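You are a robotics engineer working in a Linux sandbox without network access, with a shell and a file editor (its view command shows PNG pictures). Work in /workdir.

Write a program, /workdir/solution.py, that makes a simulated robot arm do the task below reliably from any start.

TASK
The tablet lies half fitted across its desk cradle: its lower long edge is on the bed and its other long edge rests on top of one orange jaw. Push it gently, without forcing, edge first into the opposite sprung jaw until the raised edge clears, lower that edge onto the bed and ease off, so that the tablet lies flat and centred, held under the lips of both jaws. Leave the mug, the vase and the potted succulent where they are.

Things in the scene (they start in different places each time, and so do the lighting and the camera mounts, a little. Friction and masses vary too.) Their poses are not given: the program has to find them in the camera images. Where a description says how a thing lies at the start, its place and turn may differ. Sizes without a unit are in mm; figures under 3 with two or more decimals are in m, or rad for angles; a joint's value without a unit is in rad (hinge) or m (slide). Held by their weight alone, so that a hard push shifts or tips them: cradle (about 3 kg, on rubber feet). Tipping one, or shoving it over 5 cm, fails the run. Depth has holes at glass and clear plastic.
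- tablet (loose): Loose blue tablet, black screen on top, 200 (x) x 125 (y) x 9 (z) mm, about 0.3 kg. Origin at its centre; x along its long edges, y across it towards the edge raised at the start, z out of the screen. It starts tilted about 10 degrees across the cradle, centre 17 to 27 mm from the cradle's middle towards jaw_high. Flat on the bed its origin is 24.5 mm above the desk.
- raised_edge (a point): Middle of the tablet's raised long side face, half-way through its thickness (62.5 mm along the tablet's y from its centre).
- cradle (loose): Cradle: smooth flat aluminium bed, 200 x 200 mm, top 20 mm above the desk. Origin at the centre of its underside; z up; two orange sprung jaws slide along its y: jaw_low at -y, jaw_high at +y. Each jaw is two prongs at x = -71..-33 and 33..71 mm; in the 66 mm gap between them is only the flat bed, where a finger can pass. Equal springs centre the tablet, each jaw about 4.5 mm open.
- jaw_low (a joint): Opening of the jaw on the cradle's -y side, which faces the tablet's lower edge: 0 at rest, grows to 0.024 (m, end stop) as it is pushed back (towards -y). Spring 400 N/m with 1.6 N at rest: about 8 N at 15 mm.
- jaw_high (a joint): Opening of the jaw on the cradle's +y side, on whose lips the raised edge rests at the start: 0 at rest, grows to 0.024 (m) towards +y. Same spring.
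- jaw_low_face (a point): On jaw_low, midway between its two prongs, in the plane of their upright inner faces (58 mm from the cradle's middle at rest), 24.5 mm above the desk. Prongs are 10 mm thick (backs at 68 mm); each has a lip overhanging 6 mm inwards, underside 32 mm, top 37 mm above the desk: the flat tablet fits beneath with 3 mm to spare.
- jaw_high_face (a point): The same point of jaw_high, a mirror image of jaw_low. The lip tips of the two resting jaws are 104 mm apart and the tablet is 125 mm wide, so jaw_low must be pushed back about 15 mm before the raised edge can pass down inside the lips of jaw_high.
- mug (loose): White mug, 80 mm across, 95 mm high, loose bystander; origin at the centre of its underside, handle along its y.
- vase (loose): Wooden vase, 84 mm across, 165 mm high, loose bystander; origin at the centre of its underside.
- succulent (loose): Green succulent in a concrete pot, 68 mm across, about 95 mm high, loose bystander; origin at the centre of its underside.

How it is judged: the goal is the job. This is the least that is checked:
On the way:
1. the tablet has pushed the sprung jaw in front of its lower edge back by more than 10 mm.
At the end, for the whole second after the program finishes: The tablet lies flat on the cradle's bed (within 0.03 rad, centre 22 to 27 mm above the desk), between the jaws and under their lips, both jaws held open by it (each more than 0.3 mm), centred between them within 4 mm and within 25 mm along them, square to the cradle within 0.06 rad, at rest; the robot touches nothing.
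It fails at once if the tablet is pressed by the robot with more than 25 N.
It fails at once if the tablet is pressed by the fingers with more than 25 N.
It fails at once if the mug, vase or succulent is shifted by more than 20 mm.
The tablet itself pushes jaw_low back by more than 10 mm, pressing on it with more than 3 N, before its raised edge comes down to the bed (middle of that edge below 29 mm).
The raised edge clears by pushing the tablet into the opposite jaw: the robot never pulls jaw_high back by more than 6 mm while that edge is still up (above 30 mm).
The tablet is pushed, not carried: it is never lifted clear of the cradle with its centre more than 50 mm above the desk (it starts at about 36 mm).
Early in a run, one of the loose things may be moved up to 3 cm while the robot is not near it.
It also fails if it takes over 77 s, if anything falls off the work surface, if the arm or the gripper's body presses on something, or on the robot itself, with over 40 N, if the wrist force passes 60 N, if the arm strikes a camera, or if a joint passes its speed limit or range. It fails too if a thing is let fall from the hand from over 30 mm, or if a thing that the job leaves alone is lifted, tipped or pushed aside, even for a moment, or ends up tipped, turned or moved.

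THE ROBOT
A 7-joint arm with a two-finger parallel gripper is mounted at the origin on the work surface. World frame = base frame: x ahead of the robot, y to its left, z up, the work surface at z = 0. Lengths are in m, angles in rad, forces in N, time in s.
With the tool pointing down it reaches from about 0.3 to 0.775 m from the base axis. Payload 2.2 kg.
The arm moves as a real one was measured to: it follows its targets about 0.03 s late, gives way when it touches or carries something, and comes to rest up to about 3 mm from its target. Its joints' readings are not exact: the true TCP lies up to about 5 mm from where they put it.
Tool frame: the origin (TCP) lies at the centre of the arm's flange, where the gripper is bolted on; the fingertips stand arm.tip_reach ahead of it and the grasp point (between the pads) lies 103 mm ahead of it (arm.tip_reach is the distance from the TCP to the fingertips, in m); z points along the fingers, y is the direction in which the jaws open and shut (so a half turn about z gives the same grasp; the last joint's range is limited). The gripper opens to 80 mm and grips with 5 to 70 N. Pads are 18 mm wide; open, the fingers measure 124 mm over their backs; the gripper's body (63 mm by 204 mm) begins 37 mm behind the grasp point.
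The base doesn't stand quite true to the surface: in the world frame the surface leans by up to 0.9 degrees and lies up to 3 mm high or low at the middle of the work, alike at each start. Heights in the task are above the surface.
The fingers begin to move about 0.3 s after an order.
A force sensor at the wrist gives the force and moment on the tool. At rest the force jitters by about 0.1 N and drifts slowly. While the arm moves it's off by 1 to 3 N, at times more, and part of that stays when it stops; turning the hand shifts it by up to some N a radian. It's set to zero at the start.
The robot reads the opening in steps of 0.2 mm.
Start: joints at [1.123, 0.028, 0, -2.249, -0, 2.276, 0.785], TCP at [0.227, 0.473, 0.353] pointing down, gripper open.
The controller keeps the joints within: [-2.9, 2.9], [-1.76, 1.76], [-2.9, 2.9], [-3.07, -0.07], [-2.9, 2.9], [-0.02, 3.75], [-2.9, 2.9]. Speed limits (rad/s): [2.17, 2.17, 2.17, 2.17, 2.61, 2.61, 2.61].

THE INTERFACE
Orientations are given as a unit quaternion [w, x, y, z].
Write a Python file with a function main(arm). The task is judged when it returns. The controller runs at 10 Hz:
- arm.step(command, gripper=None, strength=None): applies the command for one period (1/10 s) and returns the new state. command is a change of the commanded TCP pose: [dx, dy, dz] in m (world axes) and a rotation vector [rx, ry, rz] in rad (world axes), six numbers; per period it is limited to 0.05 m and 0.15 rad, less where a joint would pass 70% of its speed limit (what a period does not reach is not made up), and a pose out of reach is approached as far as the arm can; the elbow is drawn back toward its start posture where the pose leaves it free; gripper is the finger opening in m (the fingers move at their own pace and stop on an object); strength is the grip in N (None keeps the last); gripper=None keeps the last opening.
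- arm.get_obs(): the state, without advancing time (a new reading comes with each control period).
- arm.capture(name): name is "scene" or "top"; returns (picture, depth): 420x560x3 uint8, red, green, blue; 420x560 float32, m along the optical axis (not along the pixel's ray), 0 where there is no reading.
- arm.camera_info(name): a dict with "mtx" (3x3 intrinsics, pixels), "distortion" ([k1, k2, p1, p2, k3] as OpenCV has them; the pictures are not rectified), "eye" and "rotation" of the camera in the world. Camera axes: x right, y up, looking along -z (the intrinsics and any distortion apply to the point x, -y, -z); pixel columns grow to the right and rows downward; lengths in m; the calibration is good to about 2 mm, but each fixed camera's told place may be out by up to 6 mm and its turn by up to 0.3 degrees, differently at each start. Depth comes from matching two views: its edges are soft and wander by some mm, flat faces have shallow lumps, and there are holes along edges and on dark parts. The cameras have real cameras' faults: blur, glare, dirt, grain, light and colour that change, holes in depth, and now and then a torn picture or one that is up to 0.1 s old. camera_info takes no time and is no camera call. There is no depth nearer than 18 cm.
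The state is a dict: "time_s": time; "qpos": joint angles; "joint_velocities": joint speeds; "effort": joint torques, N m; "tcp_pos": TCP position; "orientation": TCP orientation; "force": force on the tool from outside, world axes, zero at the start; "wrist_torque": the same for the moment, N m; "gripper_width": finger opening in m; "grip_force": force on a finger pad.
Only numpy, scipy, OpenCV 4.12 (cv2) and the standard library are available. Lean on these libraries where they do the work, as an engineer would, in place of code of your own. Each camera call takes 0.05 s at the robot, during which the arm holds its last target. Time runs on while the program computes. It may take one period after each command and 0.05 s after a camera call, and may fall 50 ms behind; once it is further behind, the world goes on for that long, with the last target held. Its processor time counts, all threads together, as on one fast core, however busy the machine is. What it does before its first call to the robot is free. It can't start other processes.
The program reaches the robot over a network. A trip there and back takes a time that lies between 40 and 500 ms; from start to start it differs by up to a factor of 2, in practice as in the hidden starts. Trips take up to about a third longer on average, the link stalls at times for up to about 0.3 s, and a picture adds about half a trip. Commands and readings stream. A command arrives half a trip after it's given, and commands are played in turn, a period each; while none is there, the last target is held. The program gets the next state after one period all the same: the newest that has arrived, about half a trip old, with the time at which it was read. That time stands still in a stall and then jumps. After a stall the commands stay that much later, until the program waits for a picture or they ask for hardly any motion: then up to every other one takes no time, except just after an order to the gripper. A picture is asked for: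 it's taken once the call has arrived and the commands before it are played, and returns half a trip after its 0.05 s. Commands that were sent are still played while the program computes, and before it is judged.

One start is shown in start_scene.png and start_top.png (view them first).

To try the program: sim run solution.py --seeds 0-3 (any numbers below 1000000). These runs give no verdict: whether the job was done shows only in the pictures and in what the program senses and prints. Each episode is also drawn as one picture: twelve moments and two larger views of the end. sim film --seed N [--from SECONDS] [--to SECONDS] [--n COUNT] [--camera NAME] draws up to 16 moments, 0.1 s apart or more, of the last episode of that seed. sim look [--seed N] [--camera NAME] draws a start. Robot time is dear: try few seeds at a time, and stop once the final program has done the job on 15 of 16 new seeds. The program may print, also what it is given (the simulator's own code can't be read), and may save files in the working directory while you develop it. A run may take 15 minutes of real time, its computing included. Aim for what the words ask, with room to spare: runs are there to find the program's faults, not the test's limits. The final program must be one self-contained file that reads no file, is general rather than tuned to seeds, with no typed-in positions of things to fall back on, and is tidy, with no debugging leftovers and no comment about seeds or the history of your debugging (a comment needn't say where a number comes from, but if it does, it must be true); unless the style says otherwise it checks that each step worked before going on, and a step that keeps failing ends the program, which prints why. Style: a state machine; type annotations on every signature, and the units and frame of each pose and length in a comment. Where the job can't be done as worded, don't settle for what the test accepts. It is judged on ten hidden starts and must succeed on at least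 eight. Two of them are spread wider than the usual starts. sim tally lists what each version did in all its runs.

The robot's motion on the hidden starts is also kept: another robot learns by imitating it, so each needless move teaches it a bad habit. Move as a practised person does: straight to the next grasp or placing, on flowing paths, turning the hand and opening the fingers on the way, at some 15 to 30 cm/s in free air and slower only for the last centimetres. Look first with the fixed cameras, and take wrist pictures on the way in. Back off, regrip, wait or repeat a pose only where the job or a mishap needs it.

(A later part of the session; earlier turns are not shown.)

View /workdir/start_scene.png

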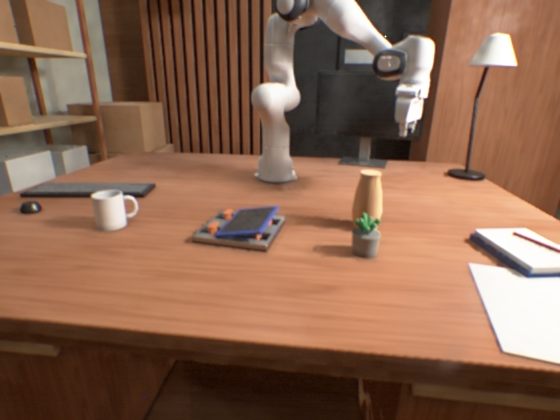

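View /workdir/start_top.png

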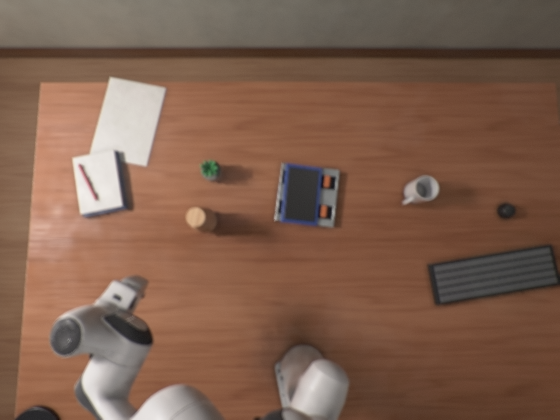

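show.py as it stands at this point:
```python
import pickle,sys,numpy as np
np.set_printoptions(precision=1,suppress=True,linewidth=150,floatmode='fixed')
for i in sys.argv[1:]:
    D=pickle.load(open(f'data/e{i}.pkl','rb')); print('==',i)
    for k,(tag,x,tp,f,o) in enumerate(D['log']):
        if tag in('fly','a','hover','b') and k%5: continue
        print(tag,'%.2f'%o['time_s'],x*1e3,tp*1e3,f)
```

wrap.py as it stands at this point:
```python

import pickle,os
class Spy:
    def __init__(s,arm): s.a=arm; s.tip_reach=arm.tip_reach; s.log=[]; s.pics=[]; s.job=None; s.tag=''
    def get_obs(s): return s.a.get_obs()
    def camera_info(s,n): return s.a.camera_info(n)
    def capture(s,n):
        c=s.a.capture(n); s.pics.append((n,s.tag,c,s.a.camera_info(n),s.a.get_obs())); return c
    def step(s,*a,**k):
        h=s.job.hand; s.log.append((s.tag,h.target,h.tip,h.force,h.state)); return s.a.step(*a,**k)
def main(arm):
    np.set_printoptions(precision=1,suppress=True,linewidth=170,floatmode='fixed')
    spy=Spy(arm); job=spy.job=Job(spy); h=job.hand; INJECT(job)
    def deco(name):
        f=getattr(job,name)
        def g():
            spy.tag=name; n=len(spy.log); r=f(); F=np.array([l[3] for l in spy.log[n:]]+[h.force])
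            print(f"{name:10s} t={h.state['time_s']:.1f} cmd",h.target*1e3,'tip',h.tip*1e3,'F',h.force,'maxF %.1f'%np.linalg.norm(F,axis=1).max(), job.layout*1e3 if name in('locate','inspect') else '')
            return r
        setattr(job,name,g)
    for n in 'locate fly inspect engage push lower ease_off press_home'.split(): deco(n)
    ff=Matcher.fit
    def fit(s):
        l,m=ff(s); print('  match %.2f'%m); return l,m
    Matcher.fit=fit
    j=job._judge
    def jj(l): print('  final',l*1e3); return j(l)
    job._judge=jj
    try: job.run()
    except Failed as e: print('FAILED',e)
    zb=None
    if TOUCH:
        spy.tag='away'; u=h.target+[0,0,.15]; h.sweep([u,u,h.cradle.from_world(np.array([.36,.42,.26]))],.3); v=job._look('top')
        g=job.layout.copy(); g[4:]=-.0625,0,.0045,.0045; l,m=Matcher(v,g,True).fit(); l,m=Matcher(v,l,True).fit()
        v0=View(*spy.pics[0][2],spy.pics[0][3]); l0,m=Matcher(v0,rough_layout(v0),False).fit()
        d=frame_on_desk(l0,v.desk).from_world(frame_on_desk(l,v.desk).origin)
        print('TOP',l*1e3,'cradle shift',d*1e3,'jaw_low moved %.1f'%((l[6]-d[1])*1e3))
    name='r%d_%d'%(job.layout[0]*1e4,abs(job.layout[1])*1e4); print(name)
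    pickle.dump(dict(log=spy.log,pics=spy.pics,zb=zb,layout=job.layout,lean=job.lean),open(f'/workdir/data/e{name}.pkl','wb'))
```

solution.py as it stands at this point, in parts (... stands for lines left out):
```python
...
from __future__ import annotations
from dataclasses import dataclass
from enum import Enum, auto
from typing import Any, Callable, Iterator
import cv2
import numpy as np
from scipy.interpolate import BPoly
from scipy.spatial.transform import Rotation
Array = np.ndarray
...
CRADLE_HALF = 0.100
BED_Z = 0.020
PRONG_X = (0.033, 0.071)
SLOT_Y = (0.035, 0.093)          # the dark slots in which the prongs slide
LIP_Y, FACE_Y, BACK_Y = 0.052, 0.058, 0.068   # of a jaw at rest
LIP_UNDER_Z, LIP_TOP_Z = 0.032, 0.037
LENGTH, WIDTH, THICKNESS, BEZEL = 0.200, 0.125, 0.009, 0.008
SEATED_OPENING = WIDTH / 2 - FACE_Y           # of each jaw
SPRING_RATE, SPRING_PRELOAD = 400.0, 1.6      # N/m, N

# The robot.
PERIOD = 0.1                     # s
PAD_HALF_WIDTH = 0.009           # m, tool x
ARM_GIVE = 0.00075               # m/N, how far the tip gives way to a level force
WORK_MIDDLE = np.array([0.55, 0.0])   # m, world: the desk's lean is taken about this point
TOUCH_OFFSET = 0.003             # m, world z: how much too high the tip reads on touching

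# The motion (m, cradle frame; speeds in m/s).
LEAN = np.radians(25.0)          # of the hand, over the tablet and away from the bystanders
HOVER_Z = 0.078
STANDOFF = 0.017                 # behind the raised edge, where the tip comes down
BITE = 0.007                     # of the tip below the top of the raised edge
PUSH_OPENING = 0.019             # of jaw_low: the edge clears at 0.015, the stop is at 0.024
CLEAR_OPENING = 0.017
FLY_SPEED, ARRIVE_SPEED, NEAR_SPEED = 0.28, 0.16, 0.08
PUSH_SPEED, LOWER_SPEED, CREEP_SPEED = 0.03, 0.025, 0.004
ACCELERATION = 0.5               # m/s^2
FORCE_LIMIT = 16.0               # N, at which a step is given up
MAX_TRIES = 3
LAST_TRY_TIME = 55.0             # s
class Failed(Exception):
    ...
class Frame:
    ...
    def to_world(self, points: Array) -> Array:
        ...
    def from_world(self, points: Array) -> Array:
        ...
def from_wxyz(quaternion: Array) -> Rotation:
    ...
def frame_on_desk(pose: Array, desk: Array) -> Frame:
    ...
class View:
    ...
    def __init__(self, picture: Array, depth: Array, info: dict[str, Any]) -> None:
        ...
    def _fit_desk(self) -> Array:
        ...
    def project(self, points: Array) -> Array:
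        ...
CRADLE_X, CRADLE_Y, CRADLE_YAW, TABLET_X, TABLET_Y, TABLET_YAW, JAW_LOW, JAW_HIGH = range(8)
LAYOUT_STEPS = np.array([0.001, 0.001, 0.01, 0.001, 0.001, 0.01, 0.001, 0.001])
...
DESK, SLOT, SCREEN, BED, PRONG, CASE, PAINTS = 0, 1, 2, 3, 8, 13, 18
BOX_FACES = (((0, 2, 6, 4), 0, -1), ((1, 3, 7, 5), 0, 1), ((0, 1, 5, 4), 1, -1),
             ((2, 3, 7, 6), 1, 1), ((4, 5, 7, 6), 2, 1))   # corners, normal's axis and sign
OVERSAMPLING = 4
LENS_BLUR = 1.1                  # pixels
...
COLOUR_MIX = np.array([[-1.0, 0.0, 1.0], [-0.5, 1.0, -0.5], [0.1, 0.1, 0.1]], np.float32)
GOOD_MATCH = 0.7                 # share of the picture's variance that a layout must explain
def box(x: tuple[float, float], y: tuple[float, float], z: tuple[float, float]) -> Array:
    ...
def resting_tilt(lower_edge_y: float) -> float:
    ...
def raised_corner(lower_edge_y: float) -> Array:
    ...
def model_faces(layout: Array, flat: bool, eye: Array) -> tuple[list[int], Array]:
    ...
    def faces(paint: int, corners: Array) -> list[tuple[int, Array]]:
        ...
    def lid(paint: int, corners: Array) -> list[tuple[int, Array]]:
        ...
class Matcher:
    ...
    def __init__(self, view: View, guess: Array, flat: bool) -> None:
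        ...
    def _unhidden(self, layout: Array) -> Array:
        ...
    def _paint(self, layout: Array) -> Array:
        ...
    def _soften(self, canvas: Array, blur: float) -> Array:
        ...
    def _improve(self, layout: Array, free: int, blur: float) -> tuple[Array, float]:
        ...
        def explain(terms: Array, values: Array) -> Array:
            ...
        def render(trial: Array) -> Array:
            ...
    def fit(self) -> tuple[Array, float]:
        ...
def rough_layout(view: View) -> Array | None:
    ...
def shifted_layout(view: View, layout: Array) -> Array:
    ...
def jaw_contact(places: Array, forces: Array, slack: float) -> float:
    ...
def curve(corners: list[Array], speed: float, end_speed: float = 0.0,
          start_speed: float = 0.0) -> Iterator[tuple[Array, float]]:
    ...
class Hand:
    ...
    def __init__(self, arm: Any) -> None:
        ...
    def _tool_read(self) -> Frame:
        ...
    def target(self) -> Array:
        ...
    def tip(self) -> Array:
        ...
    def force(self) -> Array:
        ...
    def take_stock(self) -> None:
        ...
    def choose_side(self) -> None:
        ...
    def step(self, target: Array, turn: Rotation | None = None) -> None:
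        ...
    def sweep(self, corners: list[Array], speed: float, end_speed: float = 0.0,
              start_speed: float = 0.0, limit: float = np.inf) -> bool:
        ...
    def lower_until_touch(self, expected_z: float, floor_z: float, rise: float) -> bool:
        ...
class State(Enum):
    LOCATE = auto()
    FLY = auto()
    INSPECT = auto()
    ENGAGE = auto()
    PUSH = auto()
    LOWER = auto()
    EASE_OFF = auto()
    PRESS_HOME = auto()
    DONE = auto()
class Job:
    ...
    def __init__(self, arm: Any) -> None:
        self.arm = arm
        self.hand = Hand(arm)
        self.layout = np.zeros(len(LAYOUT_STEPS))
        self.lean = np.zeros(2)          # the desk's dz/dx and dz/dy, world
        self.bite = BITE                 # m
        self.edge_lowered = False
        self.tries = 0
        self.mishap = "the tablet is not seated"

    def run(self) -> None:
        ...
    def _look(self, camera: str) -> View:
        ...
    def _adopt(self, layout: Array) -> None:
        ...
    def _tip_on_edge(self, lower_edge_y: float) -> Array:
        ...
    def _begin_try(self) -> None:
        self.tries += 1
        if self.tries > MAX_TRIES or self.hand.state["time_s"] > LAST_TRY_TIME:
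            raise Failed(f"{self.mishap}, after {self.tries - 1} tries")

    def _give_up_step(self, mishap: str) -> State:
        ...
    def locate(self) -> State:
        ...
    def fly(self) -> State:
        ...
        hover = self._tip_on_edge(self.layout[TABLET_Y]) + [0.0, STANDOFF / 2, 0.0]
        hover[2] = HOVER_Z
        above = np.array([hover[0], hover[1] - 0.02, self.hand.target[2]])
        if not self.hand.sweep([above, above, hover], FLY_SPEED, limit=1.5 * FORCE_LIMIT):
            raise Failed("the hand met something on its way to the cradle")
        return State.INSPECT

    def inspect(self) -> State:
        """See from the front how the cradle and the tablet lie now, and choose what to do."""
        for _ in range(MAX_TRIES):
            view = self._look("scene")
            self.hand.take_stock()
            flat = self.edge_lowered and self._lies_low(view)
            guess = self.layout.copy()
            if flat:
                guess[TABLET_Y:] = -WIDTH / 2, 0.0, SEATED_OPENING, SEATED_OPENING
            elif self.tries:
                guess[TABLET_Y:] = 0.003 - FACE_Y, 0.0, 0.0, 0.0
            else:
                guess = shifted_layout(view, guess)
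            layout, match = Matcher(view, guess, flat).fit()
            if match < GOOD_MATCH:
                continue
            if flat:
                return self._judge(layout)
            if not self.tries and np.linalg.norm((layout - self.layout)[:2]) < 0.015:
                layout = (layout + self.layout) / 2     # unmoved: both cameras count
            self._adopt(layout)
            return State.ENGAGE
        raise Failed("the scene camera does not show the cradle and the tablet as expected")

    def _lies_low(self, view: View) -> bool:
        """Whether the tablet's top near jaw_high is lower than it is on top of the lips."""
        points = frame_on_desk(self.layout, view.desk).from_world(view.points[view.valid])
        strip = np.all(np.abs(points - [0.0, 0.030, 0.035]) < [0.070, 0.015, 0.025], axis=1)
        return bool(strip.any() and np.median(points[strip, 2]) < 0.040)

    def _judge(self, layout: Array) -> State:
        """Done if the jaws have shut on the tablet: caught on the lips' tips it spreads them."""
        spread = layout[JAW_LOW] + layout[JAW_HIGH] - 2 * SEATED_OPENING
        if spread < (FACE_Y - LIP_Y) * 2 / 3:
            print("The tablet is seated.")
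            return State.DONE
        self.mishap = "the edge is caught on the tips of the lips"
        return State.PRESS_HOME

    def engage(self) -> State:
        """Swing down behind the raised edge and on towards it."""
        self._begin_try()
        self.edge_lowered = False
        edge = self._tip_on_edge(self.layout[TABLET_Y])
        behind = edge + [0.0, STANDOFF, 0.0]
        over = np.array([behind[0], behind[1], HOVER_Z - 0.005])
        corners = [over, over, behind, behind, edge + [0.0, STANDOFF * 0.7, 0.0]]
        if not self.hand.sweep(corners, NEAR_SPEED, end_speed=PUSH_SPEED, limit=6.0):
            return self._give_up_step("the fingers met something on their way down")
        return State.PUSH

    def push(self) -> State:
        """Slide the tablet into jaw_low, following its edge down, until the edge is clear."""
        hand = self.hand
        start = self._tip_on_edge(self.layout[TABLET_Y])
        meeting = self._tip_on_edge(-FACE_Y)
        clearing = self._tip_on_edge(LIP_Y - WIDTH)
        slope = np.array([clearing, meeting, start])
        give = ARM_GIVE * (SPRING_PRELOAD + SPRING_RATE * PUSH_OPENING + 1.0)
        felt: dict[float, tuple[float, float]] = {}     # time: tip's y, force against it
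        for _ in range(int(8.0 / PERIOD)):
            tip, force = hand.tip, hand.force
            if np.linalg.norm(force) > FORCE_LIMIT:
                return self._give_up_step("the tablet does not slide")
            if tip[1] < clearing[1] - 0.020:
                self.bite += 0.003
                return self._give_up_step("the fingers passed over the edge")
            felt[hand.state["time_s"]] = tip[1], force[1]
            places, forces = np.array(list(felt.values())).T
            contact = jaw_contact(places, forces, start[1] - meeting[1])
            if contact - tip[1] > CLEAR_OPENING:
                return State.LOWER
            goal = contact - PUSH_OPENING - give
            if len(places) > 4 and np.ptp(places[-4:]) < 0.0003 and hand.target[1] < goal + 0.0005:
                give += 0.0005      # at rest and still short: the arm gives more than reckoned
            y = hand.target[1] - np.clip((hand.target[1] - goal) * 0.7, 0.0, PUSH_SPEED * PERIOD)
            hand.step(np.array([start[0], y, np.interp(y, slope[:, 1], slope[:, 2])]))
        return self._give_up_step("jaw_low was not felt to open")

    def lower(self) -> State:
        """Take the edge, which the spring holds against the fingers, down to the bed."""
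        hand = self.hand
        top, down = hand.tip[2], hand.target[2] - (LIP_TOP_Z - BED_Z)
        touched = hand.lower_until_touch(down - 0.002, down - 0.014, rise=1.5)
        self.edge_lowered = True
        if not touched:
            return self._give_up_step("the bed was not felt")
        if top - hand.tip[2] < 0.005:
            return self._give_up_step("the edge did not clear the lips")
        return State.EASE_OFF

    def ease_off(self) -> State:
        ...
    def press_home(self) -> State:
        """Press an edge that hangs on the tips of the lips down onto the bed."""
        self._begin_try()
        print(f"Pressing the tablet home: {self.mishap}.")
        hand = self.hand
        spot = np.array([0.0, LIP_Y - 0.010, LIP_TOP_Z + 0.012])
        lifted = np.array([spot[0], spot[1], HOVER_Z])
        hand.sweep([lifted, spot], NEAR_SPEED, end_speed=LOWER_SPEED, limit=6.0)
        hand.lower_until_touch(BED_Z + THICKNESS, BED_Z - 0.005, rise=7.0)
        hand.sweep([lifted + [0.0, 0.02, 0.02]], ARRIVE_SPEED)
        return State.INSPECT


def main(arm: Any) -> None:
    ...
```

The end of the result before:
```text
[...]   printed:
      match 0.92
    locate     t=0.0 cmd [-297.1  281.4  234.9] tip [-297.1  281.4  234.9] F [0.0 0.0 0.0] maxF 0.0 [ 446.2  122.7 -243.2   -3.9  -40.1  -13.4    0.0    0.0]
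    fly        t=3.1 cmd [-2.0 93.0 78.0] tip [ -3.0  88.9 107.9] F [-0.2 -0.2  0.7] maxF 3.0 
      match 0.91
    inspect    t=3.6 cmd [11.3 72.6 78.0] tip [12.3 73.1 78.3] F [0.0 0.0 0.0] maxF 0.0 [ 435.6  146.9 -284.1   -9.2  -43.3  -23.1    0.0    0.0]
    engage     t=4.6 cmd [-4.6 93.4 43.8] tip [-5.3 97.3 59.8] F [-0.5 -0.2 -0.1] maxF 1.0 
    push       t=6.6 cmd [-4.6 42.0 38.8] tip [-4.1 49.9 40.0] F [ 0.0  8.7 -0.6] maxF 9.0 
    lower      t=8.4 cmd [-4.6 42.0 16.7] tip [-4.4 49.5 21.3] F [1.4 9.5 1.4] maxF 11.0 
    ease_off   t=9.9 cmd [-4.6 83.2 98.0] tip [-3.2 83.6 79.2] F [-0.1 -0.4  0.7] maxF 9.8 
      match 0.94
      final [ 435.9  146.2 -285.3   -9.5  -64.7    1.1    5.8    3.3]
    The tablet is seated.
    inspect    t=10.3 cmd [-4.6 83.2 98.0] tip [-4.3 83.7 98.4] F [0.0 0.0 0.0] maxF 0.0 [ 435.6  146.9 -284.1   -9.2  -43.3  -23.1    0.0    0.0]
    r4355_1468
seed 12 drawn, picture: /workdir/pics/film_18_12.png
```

```bash
cd /workdir; python3 - <<'E'
s=open('solution.py').read()
def rep(a,b):
    global s
    assert a in s,a
    s=s.replace(a,b)
a=s.index("    def inspect(self)"); b=s.index("    def engage(self)")
s=s[:a]+'''    def inspect(self) -> State:
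        """See from the front how the cradle and the tablet lie now, and choose what to do."""
        for _ in range(MAX_TRIES):
            view = self._look("scene")
            self.hand.take_stock()
            top = self._screen_height(view) if self.tries else np.inf
            if top > LIP_TOP_Z + 0.003:
                verdict = self._aim(view)
            elif top > LIP_UNDER_Z + 0.002:
                verdict = State.PRESS_HOME
            else:
                verdict = self._judge(view)
            if verdict is not None:
                return verdict
        raise Failed("the scene camera does not show the cradle and the tablet as expected")

    def _screen_height(self, view: View) -> float:
        """Cradle z (m) of the tablet's top just inside jaw_high; inf if it is not seen."""
        points = frame_on_desk(self.layout, view.desk).from_world(view.points[view.valid])
        strip = np.all(np.abs(points - [0.0, 0.030, 0.035]) < [0.070, 0.015, 0.025], axis=1)
        return float(np.median(points[strip, 2])) if strip.any() else np.inf

    def _aim(self, view: View) -> State | None:
        """Update the layout of the tilted tablet; None if the picture will not do."""
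        guesses = [shifted_layout(view, self.layout)]
        if self.tries:
            guesses.append(np.r_[self.layout[:TABLET_Y], -FACE_Y, 0.0, 0.0, 0.0])
        layout, match = max((Matcher(view, guess, flat=False).fit() for guess in guesses),
                            key=lambda fit: fit[1])
        if match < GOOD_MATCH:
            return None
        if not self.tries and np.linalg.norm((layout - self.layout)[:2]) < 0.015:
            layout = (layout + self.layout) / 2     # unmoved: both cameras count
        self._adopt(layout)
        return State.ENGAGE

    def _judge(self, view: View) -> State | None:
        """Done if the jaws have shut on the tablet; None if the picture will not do.

        An edge that is caught on the tips of the lips holds the jaws wider apart.
        """
        guess = np.r_[self.layout[:TABLET_Y], -WIDTH / 2, 0.0, SEATED_OPENING, SEATED_OPENING]
        layout, match = Matcher(view, guess, flat=True).fit()
        if match < GOOD_MATCH:
            return None
        if layout[JAW_LOW] + layout[JAW_HIGH] > 2 * SEATED_OPENING + (FACE_Y - LIP_Y) * 2 / 3:
            return State.PRESS_HOME
        print("The tablet is seated.")
        return State.DONE

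'''+s[b:]
rep("        self.edge_lowered = False\n        self.tries","        self.tries")
rep("        self.edge_lowered = False\n","")
rep("        self.edge_lowered = True\n","")
rep('''        self._begin_try()
        print(f"Pressing''','''        self.mishap = "the edge is caught on the tips of the lips"
        self._begin_try()
        print(f"Pressing''')
rep("rise=7.0","rise=5.0")
rep('''        start = self._tip_on_edge(self.layout[TABLET_Y])
''','''        start = self._tip_on_edge(max(self.layout[TABLET_Y], 0.001 - FACE_Y))
''')
rep('''        felt: dict[float, tuple[float, float]] = {}     # time: tip's y, force against it
''','''        # By time: the tip's y and the force against it, which was zeroed clear of the tablet.
        felt = {0.0: (start[1] + 0.05, 0.0)}
''')
rep("if contact - tip[1] > CLEAR_OPENING:","if contact - tip[1] > CLEAR_OPENING and force[1] > SPRING_RATE * CLEAR_OPENING:")
open('solution.py','w').write(s)
s=open('wrap.py').read()
s=s.replace("print('  match %.2f'%m)","print('  match %.2f'%m,l*1e3)")
s=s.replace("""    j=job._judge
    def jj(l): print('  final',l*1e3); return j(l)
    job._judge=jj
""","""    j=job._screen_height
    def jj(v): r=j(v); print('  screen %.1f'%(r*1e3)); return r
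    job._screen_height=jj
""")
open('wrap.py','w').write(s)
E
cat > t3.py <<'E'
from solution import *
import pickle,glob
np.set_printoptions(precision=1,suppress=True,linewidth=200,floatmode='fixed')
for f in sorted(glob.glob('data/er*.pkl')):
    D=pickle.load(open(f,'rb')); P=np.array([(.14,0)]+[(tp[1],F[1]) for tag,x,tp,F,o in D['log'] if tag=='push'][:28])
    j=Job.__new__(Job); j.layout=D['layout']; p=[p for p in D['pics'] if p[0]=='scene'][-1]
    print(f[6:],'%.1f'%(j._screen_height(View(*p[2],p[3]))*1e3),np.array([(jaw_contact(P[:k,0],P[:k,1],D['layout'][4]+.058)-P[k-1,0]) for k in range(2,len(P)+1)])*1e3)
E
python3 t3.py
t(){ (cat solution.py wrap.py; echo "TOUCH=False
$2") > dev.py; sim run dev.py --seeds $1 | grep -v 'run$'; }
t 14 "TOUCH_OFFSET=0.010
def INJECT(j): pass"
```

View /workdir/pics/film_16_13.png

```text
r4336_1482.pkl 29.0 [ 0.0  0.3  0.3  0.0  0.0  0.0  0.0  0.0  0.3  0.3  0.0  0.3  0.3  1.8  4.0  6.8  9.3 11.3 13.8 16.0]
r4355_1468.pkl 28.8 [ 0.0  0.0  0.3  0.0  0.0  0.0  0.0  0.3  0.3  0.0  0.0  0.0  0.8  2.0  4.8  7.2  9.3 11.8 14.3 16.5]
r4985_265.pkl 28.9 [ 0.0 -0.6  0.0  0.0  0.0  0.0  0.0  0.0  0.3  0.3  0.3  0.0  0.3  0.0  0.5  1.8  4.0  6.5  8.2 11.2 13.5 16.0]
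r5430_1062.pkl 29.2 [ 0.0  0.0  0.0  0.0  0.0  0.3  0.3  0.3  0.0  0.0  0.0  0.3  0.0  1.8  3.8  5.8  8.3 10.0 12.8 15.0]
r5666_1336.pkl 30.3 [ 0.0  0.0  0.0  0.0  0.0  0.0  0.0  0.0  0.0  0.0  0.3  0.0  0.0  0.0  1.5  3.5  5.3  8.5 10.5 12.5 15.0]
r6014_404.pkl 29.8 [ 0.0 -4.4 -4.5 -3.4 -1.1  0.0  0.0  0.3  0.3  0.0  0.3  0.3  0.0  0.5  2.8  5.3  7.5  9.7 12.8 15.0]
r6118_1333.pkl 29.0 [ 0.0 -2.2 -3.1 -2.6 -2.3  0.0  0.0  0.3  0.0  0.0  0.0  0.0  0.3  0.0  1.8  3.8  6.3  8.5 10.5 12.0 15.0]
r6134_692.pkl 29.4 [ 0.3  0.0  0.0  0.0  0.0  0.0  0.0  0.3  0.0  0.0  0.3  0.3  0.0  1.8  3.0  6.0  8.2 10.0 12.5 14.8 17.0]
r6302_595.pkl 29.9 [ 0.0 -4.1 -5.4 -4.3 -2.5  0.0  0.0  0.0  0.0  0.3  0.3  0.0  0.0  0.0  0.5  2.3  3.0  6.5  9.5 11.0 13.0 15.2]
r6339_1031.pkl 29.2 [ 0.3 -1.0 -0.7  0.0  0.0  0.0  0.0  0.0  0.0  0.0  0.0  0.0  0.0  2.3  4.0  6.8  8.8 11.5 13.8 15.8]
r6358_1763.pkl 43.1 [  0.0  -1.4  -0.6   0.3   0.0   0.0   0.0   0.3   0.0   0.0   0.0   0.3   0.0   0.0   0.0   0.0   0.0   0.0   0.0   0.3   0.0   0.0   0.0   0.0   0.0   0.0   0.0 -52.2]
r6541_1447.pkl 29.5 [ 0.0 -2.3 -2.7 -2.4 -1.5  0.0  0.0  0.0  0.3  0.3  0.0  0.0  0.0  0.0  0.0  0.0  2.8  5.3  6.5  7.0  9.7 12.2 15.5]
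r6894_218.pkl 30.0 [ 0.0 -3.5 -3.5 -1.7  0.0  0.0  0.0  0.0  0.0  0.3  0.0  0.3  0.3  0.0  0.3  0.3  2.8  4.3  6.8  8.8 11.5 13.0 16.3]
seed 14: ran (17.61 s, 0.68 s of it while the program computed)
  peaks (forces smoothed over 0.04 s; joint_speed as a share of its limit): {'wrist_N': 12.46, 'joint_speed': 0.46}
  printed:
      match 0.93 [ 631.6 -173.1  331.1    1.8  -36.7    1.9    0.0    0.0]
    locate     t=0.0 cmd [-176.8  736.6  229.5] tip [-176.8  736.6  229.5] F [0.0 0.0 0.0] maxF 0.0 [ 631.6 -173.1  331.1    1.8  -36.7    1.9    0.0    0.0]
    fly        t=4.3 cmd [ 0.9 96.1 78.0] tip [  0.5  92.4 110.8] F [ 0.0 -0.2 -0.1] maxF 1.8 
      match 0.89 [ 634.3 -176.9  332.1   -3.7  -35.1    5.6    0.0    0.0]
    inspect    t=4.8 cmd [ 0.3 98.3 78.0] tip [ 0.6 98.0 77.5] F [0.0 0.0 0.0] maxF 0.0 [ 633.0 -175.0  331.6   -0.9  -35.9    3.8    0.0    0.0]
    engage     t=5.5 cmd [ -0.5 100.3  45.6] tip [  0.3 105.0  70.4] F [-0.1 -0.0  0.2] maxF 1.3 
    Backing off: the fingers passed over the edge.
    push       t=8.3 cmd [-0.5 19.3 38.8] tip [-0.5 30.8 39.0] F [0.0 0.0 0.6] maxF 1.4 
    ease_off   t=9.0 cmd [-0.5 34.3 98.0] tip [ 2.2 30.5 66.2] F [ 0.9 -0.2  0.2] maxF 1.3 
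      screen 43.8
      match 0.78 [ 634.0 -186.6  291.8    1.2  -44.4   35.8    0.0    0.0]
      match 0.94 [ 633.4 -177.0  327.6   -3.7  -55.3    0.5    0.0    0.0]
    inspect    t=9.5 cmd [-0.4 36.2 98.0] tip [ 0.7 36.3 97.6] F [0.0 0.0 0.0] maxF 0.0 [ 633.4 -177.0  327.6   -3.7  -55.3    0.5    0.0    0.0]
    engage     t=11.1 cmd [-1.9 83.3 38.4] tip [-2.1 85.7 62.2] F [0.6 0.3 0.4] maxF 1.2 
    push       t=12.9 cmd [-1.9 39.6 35.8] tip [-1.3 48.6 35.4] F [-0.2 10.1 -0.1] maxF 10.1 
    lower      t=14.0 cmd [-1.9 39.6 16.5] tip [-1.2 48.3 19.1] F [-1.2 11.6  2.0] maxF 11.9 
    ease_off   t=15.4 cmd [-1.9 82.3 98.0] tip [ 0.0 78.4 62.0] F [0.6 0.2 0.3] maxF 12.7 
      screen 29.9
      match 0.91 [ 633.8 -177.4  328.6   -3.8  -62.0    7.4    5.3    5.3]
    The tablet is seated.
    inspect    t=16.0 cmd [-1.9 82.3 98.0] tip [-1.6 82.4 97.9] F [0.0 0.0 0.0] maxF 0.0 [ 633.4 -177.0  327.6   -3.7  -55.3    0.5    0.0    0.0]
    r6333_1769
seed 14 drawn, picture: /workdir/pics/film_19_14.png
```

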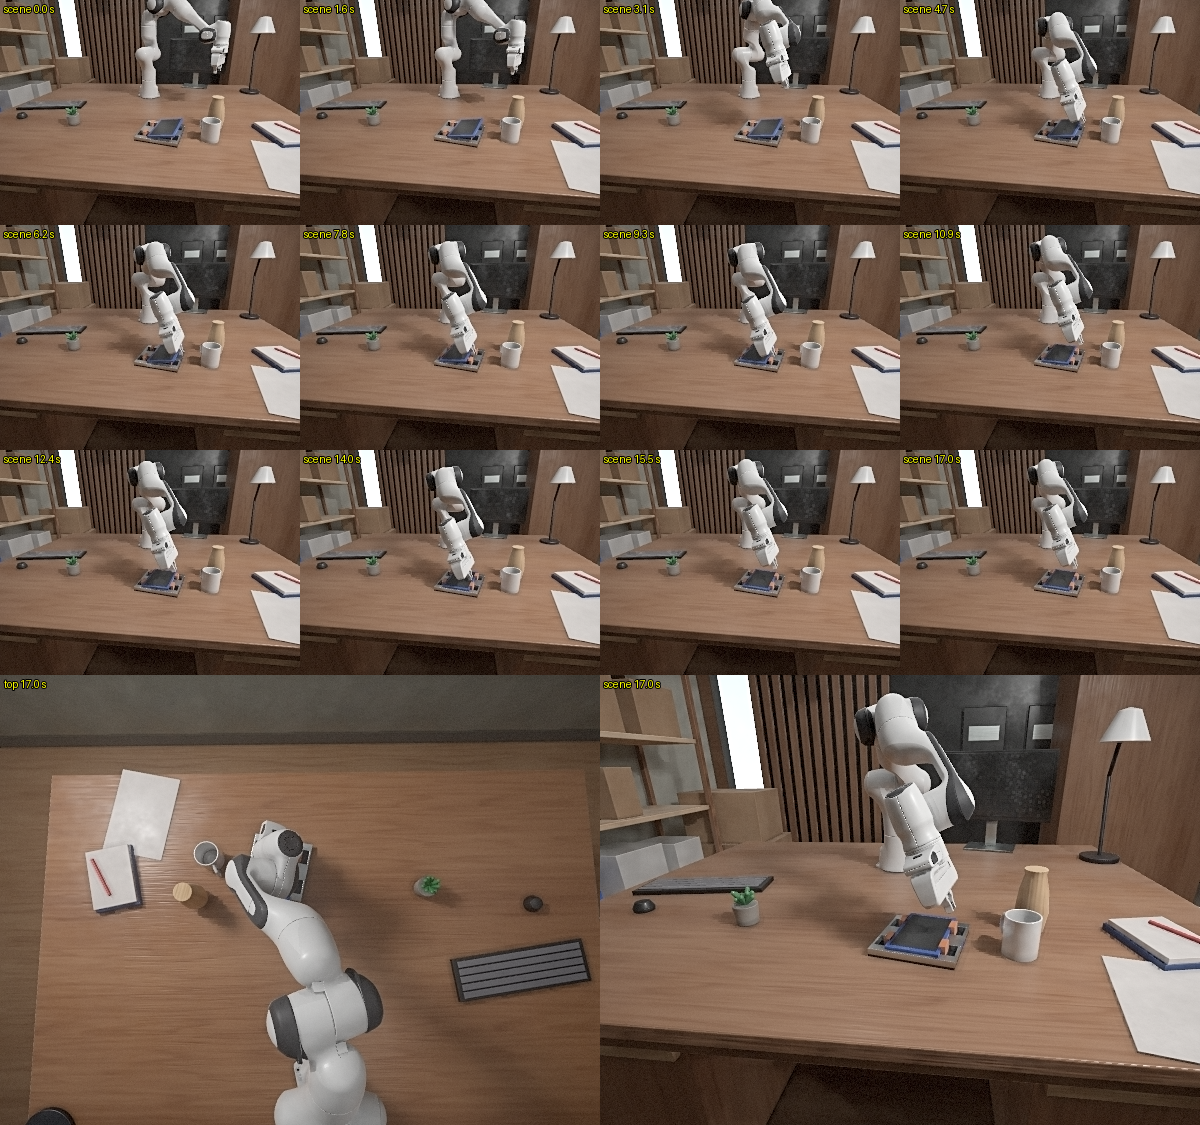

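```bash
cd /workdir; python3 - <<'E'
s=open('solution.py').read()
def rep(a,b):
    global s
    assert a in s,a
    s=s.replace(a,b)
rep("felt = {0.0: (start[1] + 0.05, 0.0)}","felt = {0.0: (start[1] + STANDOFF, 0.0)}")
rep('''            if tip[1] < clearing[1] - 0.020:
                self.bite += 0.003
                return self._give_up_step("the fingers passed over the edge")
            felt[hand.state["time_s"]] = tip[1], force[1]
            places, forces = np.array(list(felt.values())).T
''','''            if tip[2] < start[2] + 0.010:       # readings lag: the first are of the way down
                felt[hand.state["time_s"]] = tip[1], force[1]
            places, forces = np.array(list(felt.values())).T
            if places[-1] < clearing[1] - 0.020:
                self.bite += 0.003
                return self._give_up_step("the fingers passed over the edge")
''')
rep("if contact - tip[1] > CLEAR_OPENING and force[1] > SPRING_RATE * CLEAR_OPENING:","if contact - places[-1] > CLEAR_OPENING and forces[-1] > SPRING_RATE * CLEAR_OPENING:")
rep('''        print("The tablet is seated.")
''','''        along, across = 1000 * layout[TABLET_X], 1000 * (layout[TABLET_Y] + WIDTH / 2)
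        print(f"The tablet is seated, seen {along:.1f} mm along the jaws, {across:.1f} mm across "
              f"them and {layout[TABLET_YAW]:.3f} rad off square.")
''')
rep("TOUCH_OFFSET = 0.003             # m, world z: how much too high the tip reads on touching","TOUCH_OFFSET = 0.003             # m, world z: the tip reads this much high, measured on the bed")
open('solution.py','w').write(s)
E
awk 'length>101' solution.py; sim run solution.py --seeds 100-107
```

```text
        command = np.r_[tool.origin - self.tool.origin, (turn * self.tool.rotation.inv()).as_rotvec()]
seed 100: ran (11.92 s, 0.44 s of it while the program computed)
  peaks (forces smoothed over 0.04 s; joint_speed as a share of its limit): {'wrist_N': 10.74, 'joint_speed': 0.44}
  printed:
    The tablet is seated, seen 4.2 mm along the jaws, -0.9 mm across them and 0.003 rad off square.
seed 101: ran (12.27 s, 0.43 s of it while the program computed)
  peaks (forces smoothed over 0.04 s; joint_speed as a share of its limit): {'wrist_N': 10.46, 'joint_speed': 0.44}
  printed:
    The tablet is seated, seen -11.6 mm along the jaws, -1.9 mm across them and -0.004 rad off square.
seed 102: ran (11.98 s, 0.44 s of it while the program computed)
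  peaks (forces smoothed over 0.04 s; joint_speed as a share of its limit): {'wrist_N': 10.39, 'joint_speed': 0.43}
  printed:
    The tablet is seated, seen -11.3 mm along the jaws, -2.7 mm across them and -0.005 rad off square.
seed 103: ran (12.22 s, 0.39 s of it while the program computed)
  peaks (forces smoothed over 0.04 s; joint_speed as a share of its limit): {'wrist_N': 15.81, 'joint_speed': 0.46}
  printed:
    The tablet is seated, seen -2.3 mm along the jaws, 0.5 mm across them and 0.005 rad off square.
seed 104: ran (12.38 s, 0.47 s of it while the program computed)
  peaks (forces smoothed over 0.04 s; joint_speed as a share of its limit): {'wrist_N': 10.63, 'joint_speed': 0.41}
  printed:
    The tablet is seated, seen -8.1 mm along the jaws, -2.0 mm across them and 0.002 rad off square.
seed 105: ran (11.28 s, 0.42 s of it while the program computed)
  peaks (forces smoothed over 0.04 s; joint_speed as a share of its limit): {'wrist_N': 11.35, 'joint_speed': 0.47}
  printed:
    The tablet is seated, seen -12.4 mm along the jaws, -1.7 mm across them and -0.001 rad off square.
seed 106: ran (12.72 s, 0.38 s of it while the program computed)
  peaks (forces smoothed over 0.04 s; joint_speed as a share of its limit): {'wrist_N': 13.64, 'joint_speed': 0.43}
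  printed:
    The tablet is seated, seen 1.5 mm along the jaws, -0.7 mm across them and 0.015 rad off square.
seed 107: ran (12.51 s, 0.4 s of it while the program computed)
  peaks (forces smoothed over 0.04 s; joint_speed as a share of its limit): {'wrist_N': 12.29, 'joint_speed': 0.48}
  printed:
    The tablet is seated, seen -10.3 mm along the jaws, -0.7 mm across them and 0.001 rad off square.
seed 100 drawn, picture: /workdir/pics/film_27_100.png
seed 101 drawn, picture: /workdir/pics/film_27_101.png
seed 102 drawn, picture: /workdir/pics/film_27_102.png
seed 103 drawn, picture: /workdir/pics/film_27_103.png
seed 104 drawn, picture: /workdir/pics/film_27_104.png
seed 105 drawn, picture: /workdir/pics/film_27_105.png
seed 106 drawn, picture: /workdir/pics/film_27_106.png
seed 107 drawn, picture: /workdir/pics/film_27_107.png
8 run
```

```bash
cd /workdir; (cat solution.py wrap.py; echo "TOUCH=False
def INJECT(j): pass") > dev.py; sim run dev.py --seeds 103 > o1;  sim run dev.py --seeds 106 > o2; cat o1 o2 | cut -c1-150; python3 show.py $(cat o1 o2 | grep -o 'r[0-9]*_[0-9]*$') | grep -v '^fly\|^engage'
```

```text
seed 103: ran (12.13 s, 0.41 s of it while the program computed)
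  peaks (forces smoothed over 0.04 s; joint_speed as a share of its limit): {'wrist_N': 15.71, 'joint_speed': 0.46}
  printed:
      match 0.93 [ 472.9 -101.9  323.4    4.1  -40.9    6.3    0.0    0.0]
    locate     t=0.0 cmd [-53.4 618.6 234.3] tip [-53.4 618.6 234.3] F [0.0 0.0 0.0] maxF 0.0 [ 472.9 -101.9  323.4    4.1  -40.9    6.3    0.0    0.0
    fly        t=3.9 cmd [ 2.0 92.2 78.0] tip [  0.7  87.8 126.3] F [-0.1  0.0 -0.3] maxF 2.6 
      match 0.95 [ 472.1 -117.5  326.6   -3.0  -39.5    5.7    0.0    0.0]
    inspect    t=4.5 cmd [  8.1 106.7  78.0] tip [  8.2 106.3  77.9] F [0.0 0.0 0.0] maxF 0.0 [ 472.1 -117.5  326.6   -3.0  -39.5    5.7    0.0    0.0
    engage     t=5.3 cmd [-1.5 96.9 44.7] tip [ -2.5 101.5  65.7] F [-0.9  0.4  1.3] maxF 1.6 
    push       t=7.3 cmd [-1.5 47.9 38.8] tip [-1.4 57.6 40.8] F [0.5 8.6 0.3] maxF 9.7 
    lower      t=8.4 cmd [-1.5 47.9 19.5] tip [-1.3 55.8 24.4] F [-2.2 10.5  6.3] maxF 12.5 
    ease_off   t=9.9 cmd [-1.5 89.8 98.0] tip [ 0.9 84.6 48.6] F [ 0.6  0.8 -0.3] maxF 15.7 
      screen 30.5
      match 0.95 [ 471.1 -117.9  324.9   -2.3  -62.0    4.8    4.0    5.8]
    The tablet is seated, seen -2.3 mm along the jaws, 0.5 mm across them and 0.005 rad off square.
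    inspect    t=10.6 cmd [-1.5 89.8 98.0] tip [-0.6 90.2 98.2] F [0.0 0.0 0.0] maxF 0.0 [ 472.1 -117.5  326.6   -3.0  -39.5    5.7    0.0    0.0]
    r4720_1175
seed 103 drawn, picture: /workdir/pics/film_28_103.png
1 run
seed 106: ran (12.9 s, 0.46 s of it while the program computed)
  peaks (forces smoothed over 0.04 s; joint_speed as a share of its limit): {'wrist_N': 13.65, 'joint_speed': 0.43}
  printed:
      match 0.92 [ 508.5 -245.6  -41.8    4.0  -39.9  -11.0    0.0    0.0]
    locate     t=0.0 cmd [-312.5  699.7  236.2] tip [-312.5  699.7  236.2] F [0.0 0.0 0.0] maxF 0.0 [ 508.5 -245.6  -41.8    4.0  -39.9  -11.0    0.0 
    fly        t=4.5 cmd [ 2.0 93.1 78.0] tip [ -0.3  88.3 135.6] F [ 0.5 -0.2 -0.3] maxF 2.0 
      match 0.91 [ 512.0 -245.2  -47.0   -0.4  -41.7    0.0    0.0    0.0]
    inspect    t=5.2 cmd [ 0.0 92.9 78.0] tip [ 0.4 92.8 77.6] F [0.0 0.0 0.0] maxF 0.0 [ 510.3 -245.4  -44.4    1.8  -40.8   -5.5    0.0    0.0]
    engage     t=6.0 cmd [ 0.9 95.7 44.4] tip [  1.2 100.4  71.4] F [0.2 0.3 0.3] maxF 1.2 
    push       t=8.1 cmd [ 0.9 46.2 38.8] tip [ 0.8 54.6 38.9] F [ 0.1  9.4 -0.3] maxF 9.5 
    lower      t=9.2 cmd [ 0.9 46.2 19.5] tip [ 0.9 54.6 24.1] F [-0.8  9.8  3.8] maxF 10.5 
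    ease_off   t=10.7 cmd [ 0.9 87.5 98.0] tip [ 3.4 84.5 61.3] F [ 0.7 -0.2  0.5] maxF 13.7 
      screen 28.4
      match 0.92 [ 511.0 -245.6  -26.0    1.3  -63.1   10.3    5.2    4.5]
    The tablet is seated, seen 1.3 mm along the jaws, -0.6 mm across them and 0.010 rad off square.
    inspect    t=11.3 cmd [ 0.9 87.5 98.0] tip [ 1.5 88.0 98.1] F [0.0 0.0 0.0] maxF 0.0 [ 510.3 -245.4  -44.4    1.8  -40.8   -5.5    0.0    0.0]
    r5102_2453
seed 106 drawn, picture: /workdir/pics/film_29_106.png
1 run
== r4720_1175
push 5.33 [-1.5 96.9 44.7] [ -2.5 101.5  65.7] [-0.9  0.4  1.3]
push 5.42 [-1.5 93.9 44.7] [ -2.7 102.2  58.4] [0.2 0.6 0.3]
push 5.53 [-1.5 90.9 44.7] [ -2.2 102.3  49.8] [ 0.3  0.8 -0.4]
push 5.61 [-1.5 87.9 44.7] [ -2.2 100.6  45.5] [-0.0  0.8 -0.9]
push 5.61 [-1.5 84.9 44.7] [ -2.2 100.6  45.5] [-0.0  0.8 -0.9]
push 5.80 [-1.5 81.9 44.0] [-1.3 92.4 44.8] [-0.3 -0.5  0.1]
push 5.92 [-1.5 78.9 43.4] [-1.6 90.0 44.9] [-0.2  0.1  0.2]
push 6.03 [-1.5 75.9 42.8] [-1.4 90.5 44.8] [-0.3  0.2  0.2]
push 6.10 [-1.5 72.9 42.1] [-1.1 90.1 44.9] [ 0.2  0.8 -0.1]
push 6.22 [-1.5 69.9 41.5] [-1.2 85.5 45.4] [-0.1  0.4  0.7]
push 6.33 [-1.5 66.9 40.9] [-2.0 80.9 45.2] [-0.4 -0.1 -0.1]
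push 6.42 [-1.5 63.9 40.5] [-1.8 79.1 44.5] [-0.2  0.8  0.7]
push 6.51 [-1.5 60.9 40.0] [-1.4 77.0 44.0] [0.3 0.8 1.0]
push 6.63 [-1.5 57.9 39.5] [-1.5 73.1 43.3] [-0.3  1.8  1.9]
push 6.72 [-1.5 54.9 39.1] [-1.4 71.6 43.0] [-0.6  3.2  2.4]
push 6.84 [-1.5 51.9 38.8] [-1.3 69.2 42.6] [-1.1  4.4  3.5]
push 6.90 [-1.5 48.9 38.8] [-1.3 67.7 42.4] [-0.7  5.0  3.5]
push 7.03 [-1.5 48.1 38.8] [-1.3 64.7 42.0] [-0.5  6.1  4.0]
push 7.12 [-1.5 47.9 38.8] [-1.3 62.5 41.7] [-1.2  7.7  5.1]
push 7.23 [-1.5 47.9 38.8] [-1.3 60.0 41.3] [-0.9  8.3  5.0]
lower 7.33 [-1.5 47.9 38.8] [-1.4 57.6 40.8] [0.5 8.6 0.3]
lower 7.42 [-1.5 47.9 36.3] [-1.4 55.9 39.1] [ 0.2  9.8 -0.1]
lower 7.53 [-1.5 47.9 33.8] [-1.4 55.5 38.4] [-0.2  9.7  0.3]
lower 7.63 [-1.5 47.9 31.3] [-1.3 55.5 38.4] [-0.2  9.8 -0.1]
lower 7.73 [-1.5 47.9 28.8] [-1.3 55.4 38.3] [-0.6 10.1  0.0]
lower 7.83 [-1.5 47.9 26.3] [-1.2 55.4 38.2] [-0.9 10.1  0.1]
lower 7.92 [-1.5 47.9 23.8] [-1.3 55.5 37.3] [-0.6 10.3  0.6]
lower 8.03 [-1.5 47.9 21.8] [-1.4 55.8 33.7] [0.3 9.9 0.1]
lower 8.12 [-1.5 47.9 20.8] [-1.4 56.1 31.0] [ 0.1  9.4 -0.8]
lower 8.23 [-1.5 47.9 20.3] [-1.4 55.9 28.1] [ 0.2  9.6 -0.7]
lower 8.32 [-1.5 47.9 19.9] [-1.4 55.8 26.1] [ 0.2  9.8 -0.9]
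ease_off 8.43 [-1.5 47.9 19.5] [-1.3 55.8 24.4] [-2.2 10.5  6.3]
ease_off 8.53 [-1.5 49.3 21.1] [-1.3 55.8 24.4] [-1.5 10.5  7.0]
ease_off 8.60 [-1.5 53.4 22.4] [-1.3 55.8 24.4] [-2.1 10.5  8.2]
ease_off 8.73 [-1.5 57.6 23.2] [-1.3 55.8 24.4] [-2.9 10.9  9.7]
ease_off 8.83 [-1.5 61.9 23.6] [-1.2 55.8 24.3] [-3.4 11.1 10.6]
ease_off 8.92 [-1.5 66.2 24.0] [-1.2 55.8 24.3] [-3.7 10.6 10.6]
ease_off 9.03 [-1.5 70.5 24.2] [-1.2 56.1 24.4] [-3.3  7.0  8.7]
ease_off 9.13 [-1.5 74.8 24.4] [-1.0 57.9 24.4] [-2.1  6.1  5.9]
ease_off 9.23 [-1.5 78.5 27.3] [-0.7 62.6 24.5] [-1.1  4.4  4.1]
ease_off 9.33 [-1.5 81.9 36.0] [-0.5 66.3 24.5] [-1.2  2.7  2.6]
ease_off 9.42 [-1.5 84.7 49.3] [-0.6 67.7 24.5] [-0.7  1.1  1.2]
ease_off 9.53 [-1.5 86.7 64.0] [-0.7 71.3 24.2] [-0.4 -0.8 -1.0]
ease_off 9.63 [-1.5 88.2 78.5] [-0.8 75.8 24.0] [-0.5  0.3 -1.0]
ease_off 9.72 [-1.5 89.1 89.3] [-0.4 79.2 26.5] [-0.1  1.2 -1.2]
ease_off 9.83 [-1.5 89.6 95.8] [ 0.7 82.4 37.3] [-1.0  0.6  0.1]
== r5102_2453
push 5.97 [ 0.9 95.7 44.4] [  1.2 100.4  71.4] [0.2 0.3 0.3]
push 6.06 [ 0.9 92.7 44.4] [  0.5 101.9  64.5] [-0.2 -0.9  0.3]
push 6.16 [ 0.9 89.7 44.4] [ -0.5 101.5  55.0] [ 0.1 -0.6 -0.4]
push 6.27 [ 0.9 86.7 44.4] [-0.2 99.9 46.7] [ 0.0 -0.0 -0.7]
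push 6.37 [ 0.9 83.7 44.4] [ 0.4 96.5 43.4] [ 0.3 -0.1 -1.1]
push 6.46 [ 0.9 80.7 43.7] [ 0.8 92.5 43.9] [-0.2 -0.3 -0.1]
push 6.56 [ 0.9 77.7 43.1] [ 0.9 89.3 44.3] [-0.1 -0.4 -0.6]
push 6.65 [ 0.9 74.7 42.5] [ 0.7 87.3 44.1] [-0.5  0.1  0.0]
push 6.73 [ 0.9 71.7 41.9] [ 0.7 85.2 44.1] [-0.2  0.2 -0.2]
push 6.88 [ 0.9 68.7 41.2] [ 0.5 80.9 44.3] [-0.2  0.1  0.1]
push 6.97 [ 0.9 65.7 40.7] [ 0.3 78.1 44.1] [ 0.2 -0.0 -0.2]
push 7.06 [ 0.9 62.7 40.3] [ 0.3 75.8 43.5] [-0.1  0.0  0.6]
push 7.15 [ 0.9 59.7 39.8] [ 0.5 73.1 43.0] [-0.4  0.0  0.6]
push 7.22 [ 0.9 56.7 39.3] [ 0.5 71.7 42.8] [-1.0  2.2  1.8]
push 7.37 [ 0.9 53.7 38.9] [ 0.5 69.2 42.4] [-0.7  4.3  2.4]
push 7.47 [ 0.9 50.7 38.8] [ 0.6 66.7 42.0] [-0.3  4.6  2.1]
push 7.56 [ 0.9 47.7 38.8] [ 0.7 65.0 41.8] [-0.7  5.8  2.2]
push 7.64 [ 0.9 46.6 38.8] [ 0.7 63.5 41.5] [-0.9  6.4  2.9]
push 7.77 [ 0.9 46.2 38.8] [ 0.8 60.3 41.1] [-0.4  7.6  3.3]
push 7.86 [ 0.9 46.2 38.8] [ 0.8 58.0 40.8] [-0.9  8.3  3.1]
push 7.96 [ 0.9 46.2 38.8] [ 0.7 55.9 40.0] [ 0.2  9.5 -0.1]
lower 8.05 [ 0.9 46.2 38.8] [ 0.8 54.6 38.9] [ 0.1  9.4 -0.3]
lower 8.17 [ 0.9 46.2 36.3] [ 0.8 54.3 38.9] [-0.3  9.5  0.3]
lower 8.27 [ 0.9 46.2 33.8] [ 0.9 54.3 38.9] [-0.7  9.7 -0.2]
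lower 8.34 [ 0.9 46.2 31.3] [ 1.0 54.2 39.0] [-0.8  9.7  0.1]
lower 8.46 [ 0.9 46.2 28.8] [ 1.0 54.1 39.1] [-1.0  9.7  0.1]
lower 8.57 [ 0.9 46.2 26.3] [ 0.9 54.2 38.3] [-0.8  9.5 -0.1]
lower 8.66 [ 0.9 46.2 23.8] [ 0.8 54.5 35.5] [ 0.2  9.6 -0.4]
lower 8.77 [ 0.9 46.2 21.8] [ 0.8 54.8 31.8] [ 0.6  9.7 -0.4]
lower 8.82 [ 0.9 46.2 20.8] [ 0.8 54.9 30.3] [ 0.0  9.5 -0.8]
lower 8.95 [ 0.9 46.2 20.3] [ 0.8 54.7 27.6] [ 0.3  9.9 -1.0]
lower 9.07 [ 0.9 46.2 19.9] [ 0.8 54.6 24.3] [ 0.3  9.4 -0.7]
ease_off 9.18 [ 0.9 46.2 19.5] [ 0.9 54.6 24.1] [-0.8  9.8  3.8]
ease_off 9.22 [ 0.9 47.6 21.0] [ 0.9 54.6 24.0] [-1.4 10.1  4.9]
ease_off 9.38 [ 0.9 51.6 22.2] [ 0.9 54.6 23.9] [-2.2 10.1  7.0]
ease_off 9.47 [ 0.9 55.7 22.9] [ 1.0 54.6 23.9] [-2.6 10.2  7.9]
ease_off 9.53 [ 0.9 59.9 23.3] [ 1.0 54.6 23.9] [-2.8 10.3  8.5]
ease_off 9.64 [ 0.9 64.1 23.6] [ 1.0 54.7 24.0] [-2.8  9.0  7.0]
ease_off 9.76 [ 0.9 68.3 23.9] [ 1.1 55.2 24.0] [-2.6  6.1  5.2]
ease_off 9.88 [ 0.9 72.5 24.1] [ 1.4 59.5 24.0] [-2.0  4.7  3.5]
ease_off 9.97 [ 0.9 76.3 27.0] [ 1.6 63.7 24.1] [-1.3  3.7  3.2]
ease_off 10.07 [ 0.9 79.6 35.7] [ 1.7 66.0 24.0] [-0.6  1.2  2.2]
ease_off 10.14 [ 0.9 82.4 49.0] [ 1.6 67.3 24.1] [-0.1  0.0  1.3]
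ease_off 10.26 [ 0.9 84.5 63.9] [ 1.8 71.4 23.7] [ 0.1 -0.2  0.3]
ease_off 10.34 [ 0.9 86.0 78.4] [ 2.0 75.3 24.1] [-0.4 -0.4 -0.7]
ease_off 10.43 [ 0.9 86.9 89.3] [ 2.5 78.5 28.2] [ 0.6 -0.8 -0.9]
ease_off 10.51 [ 0.9 87.3 95.8] [ 3.1 80.4 36.0] [ 0.1 -0.7 -0.8]
```

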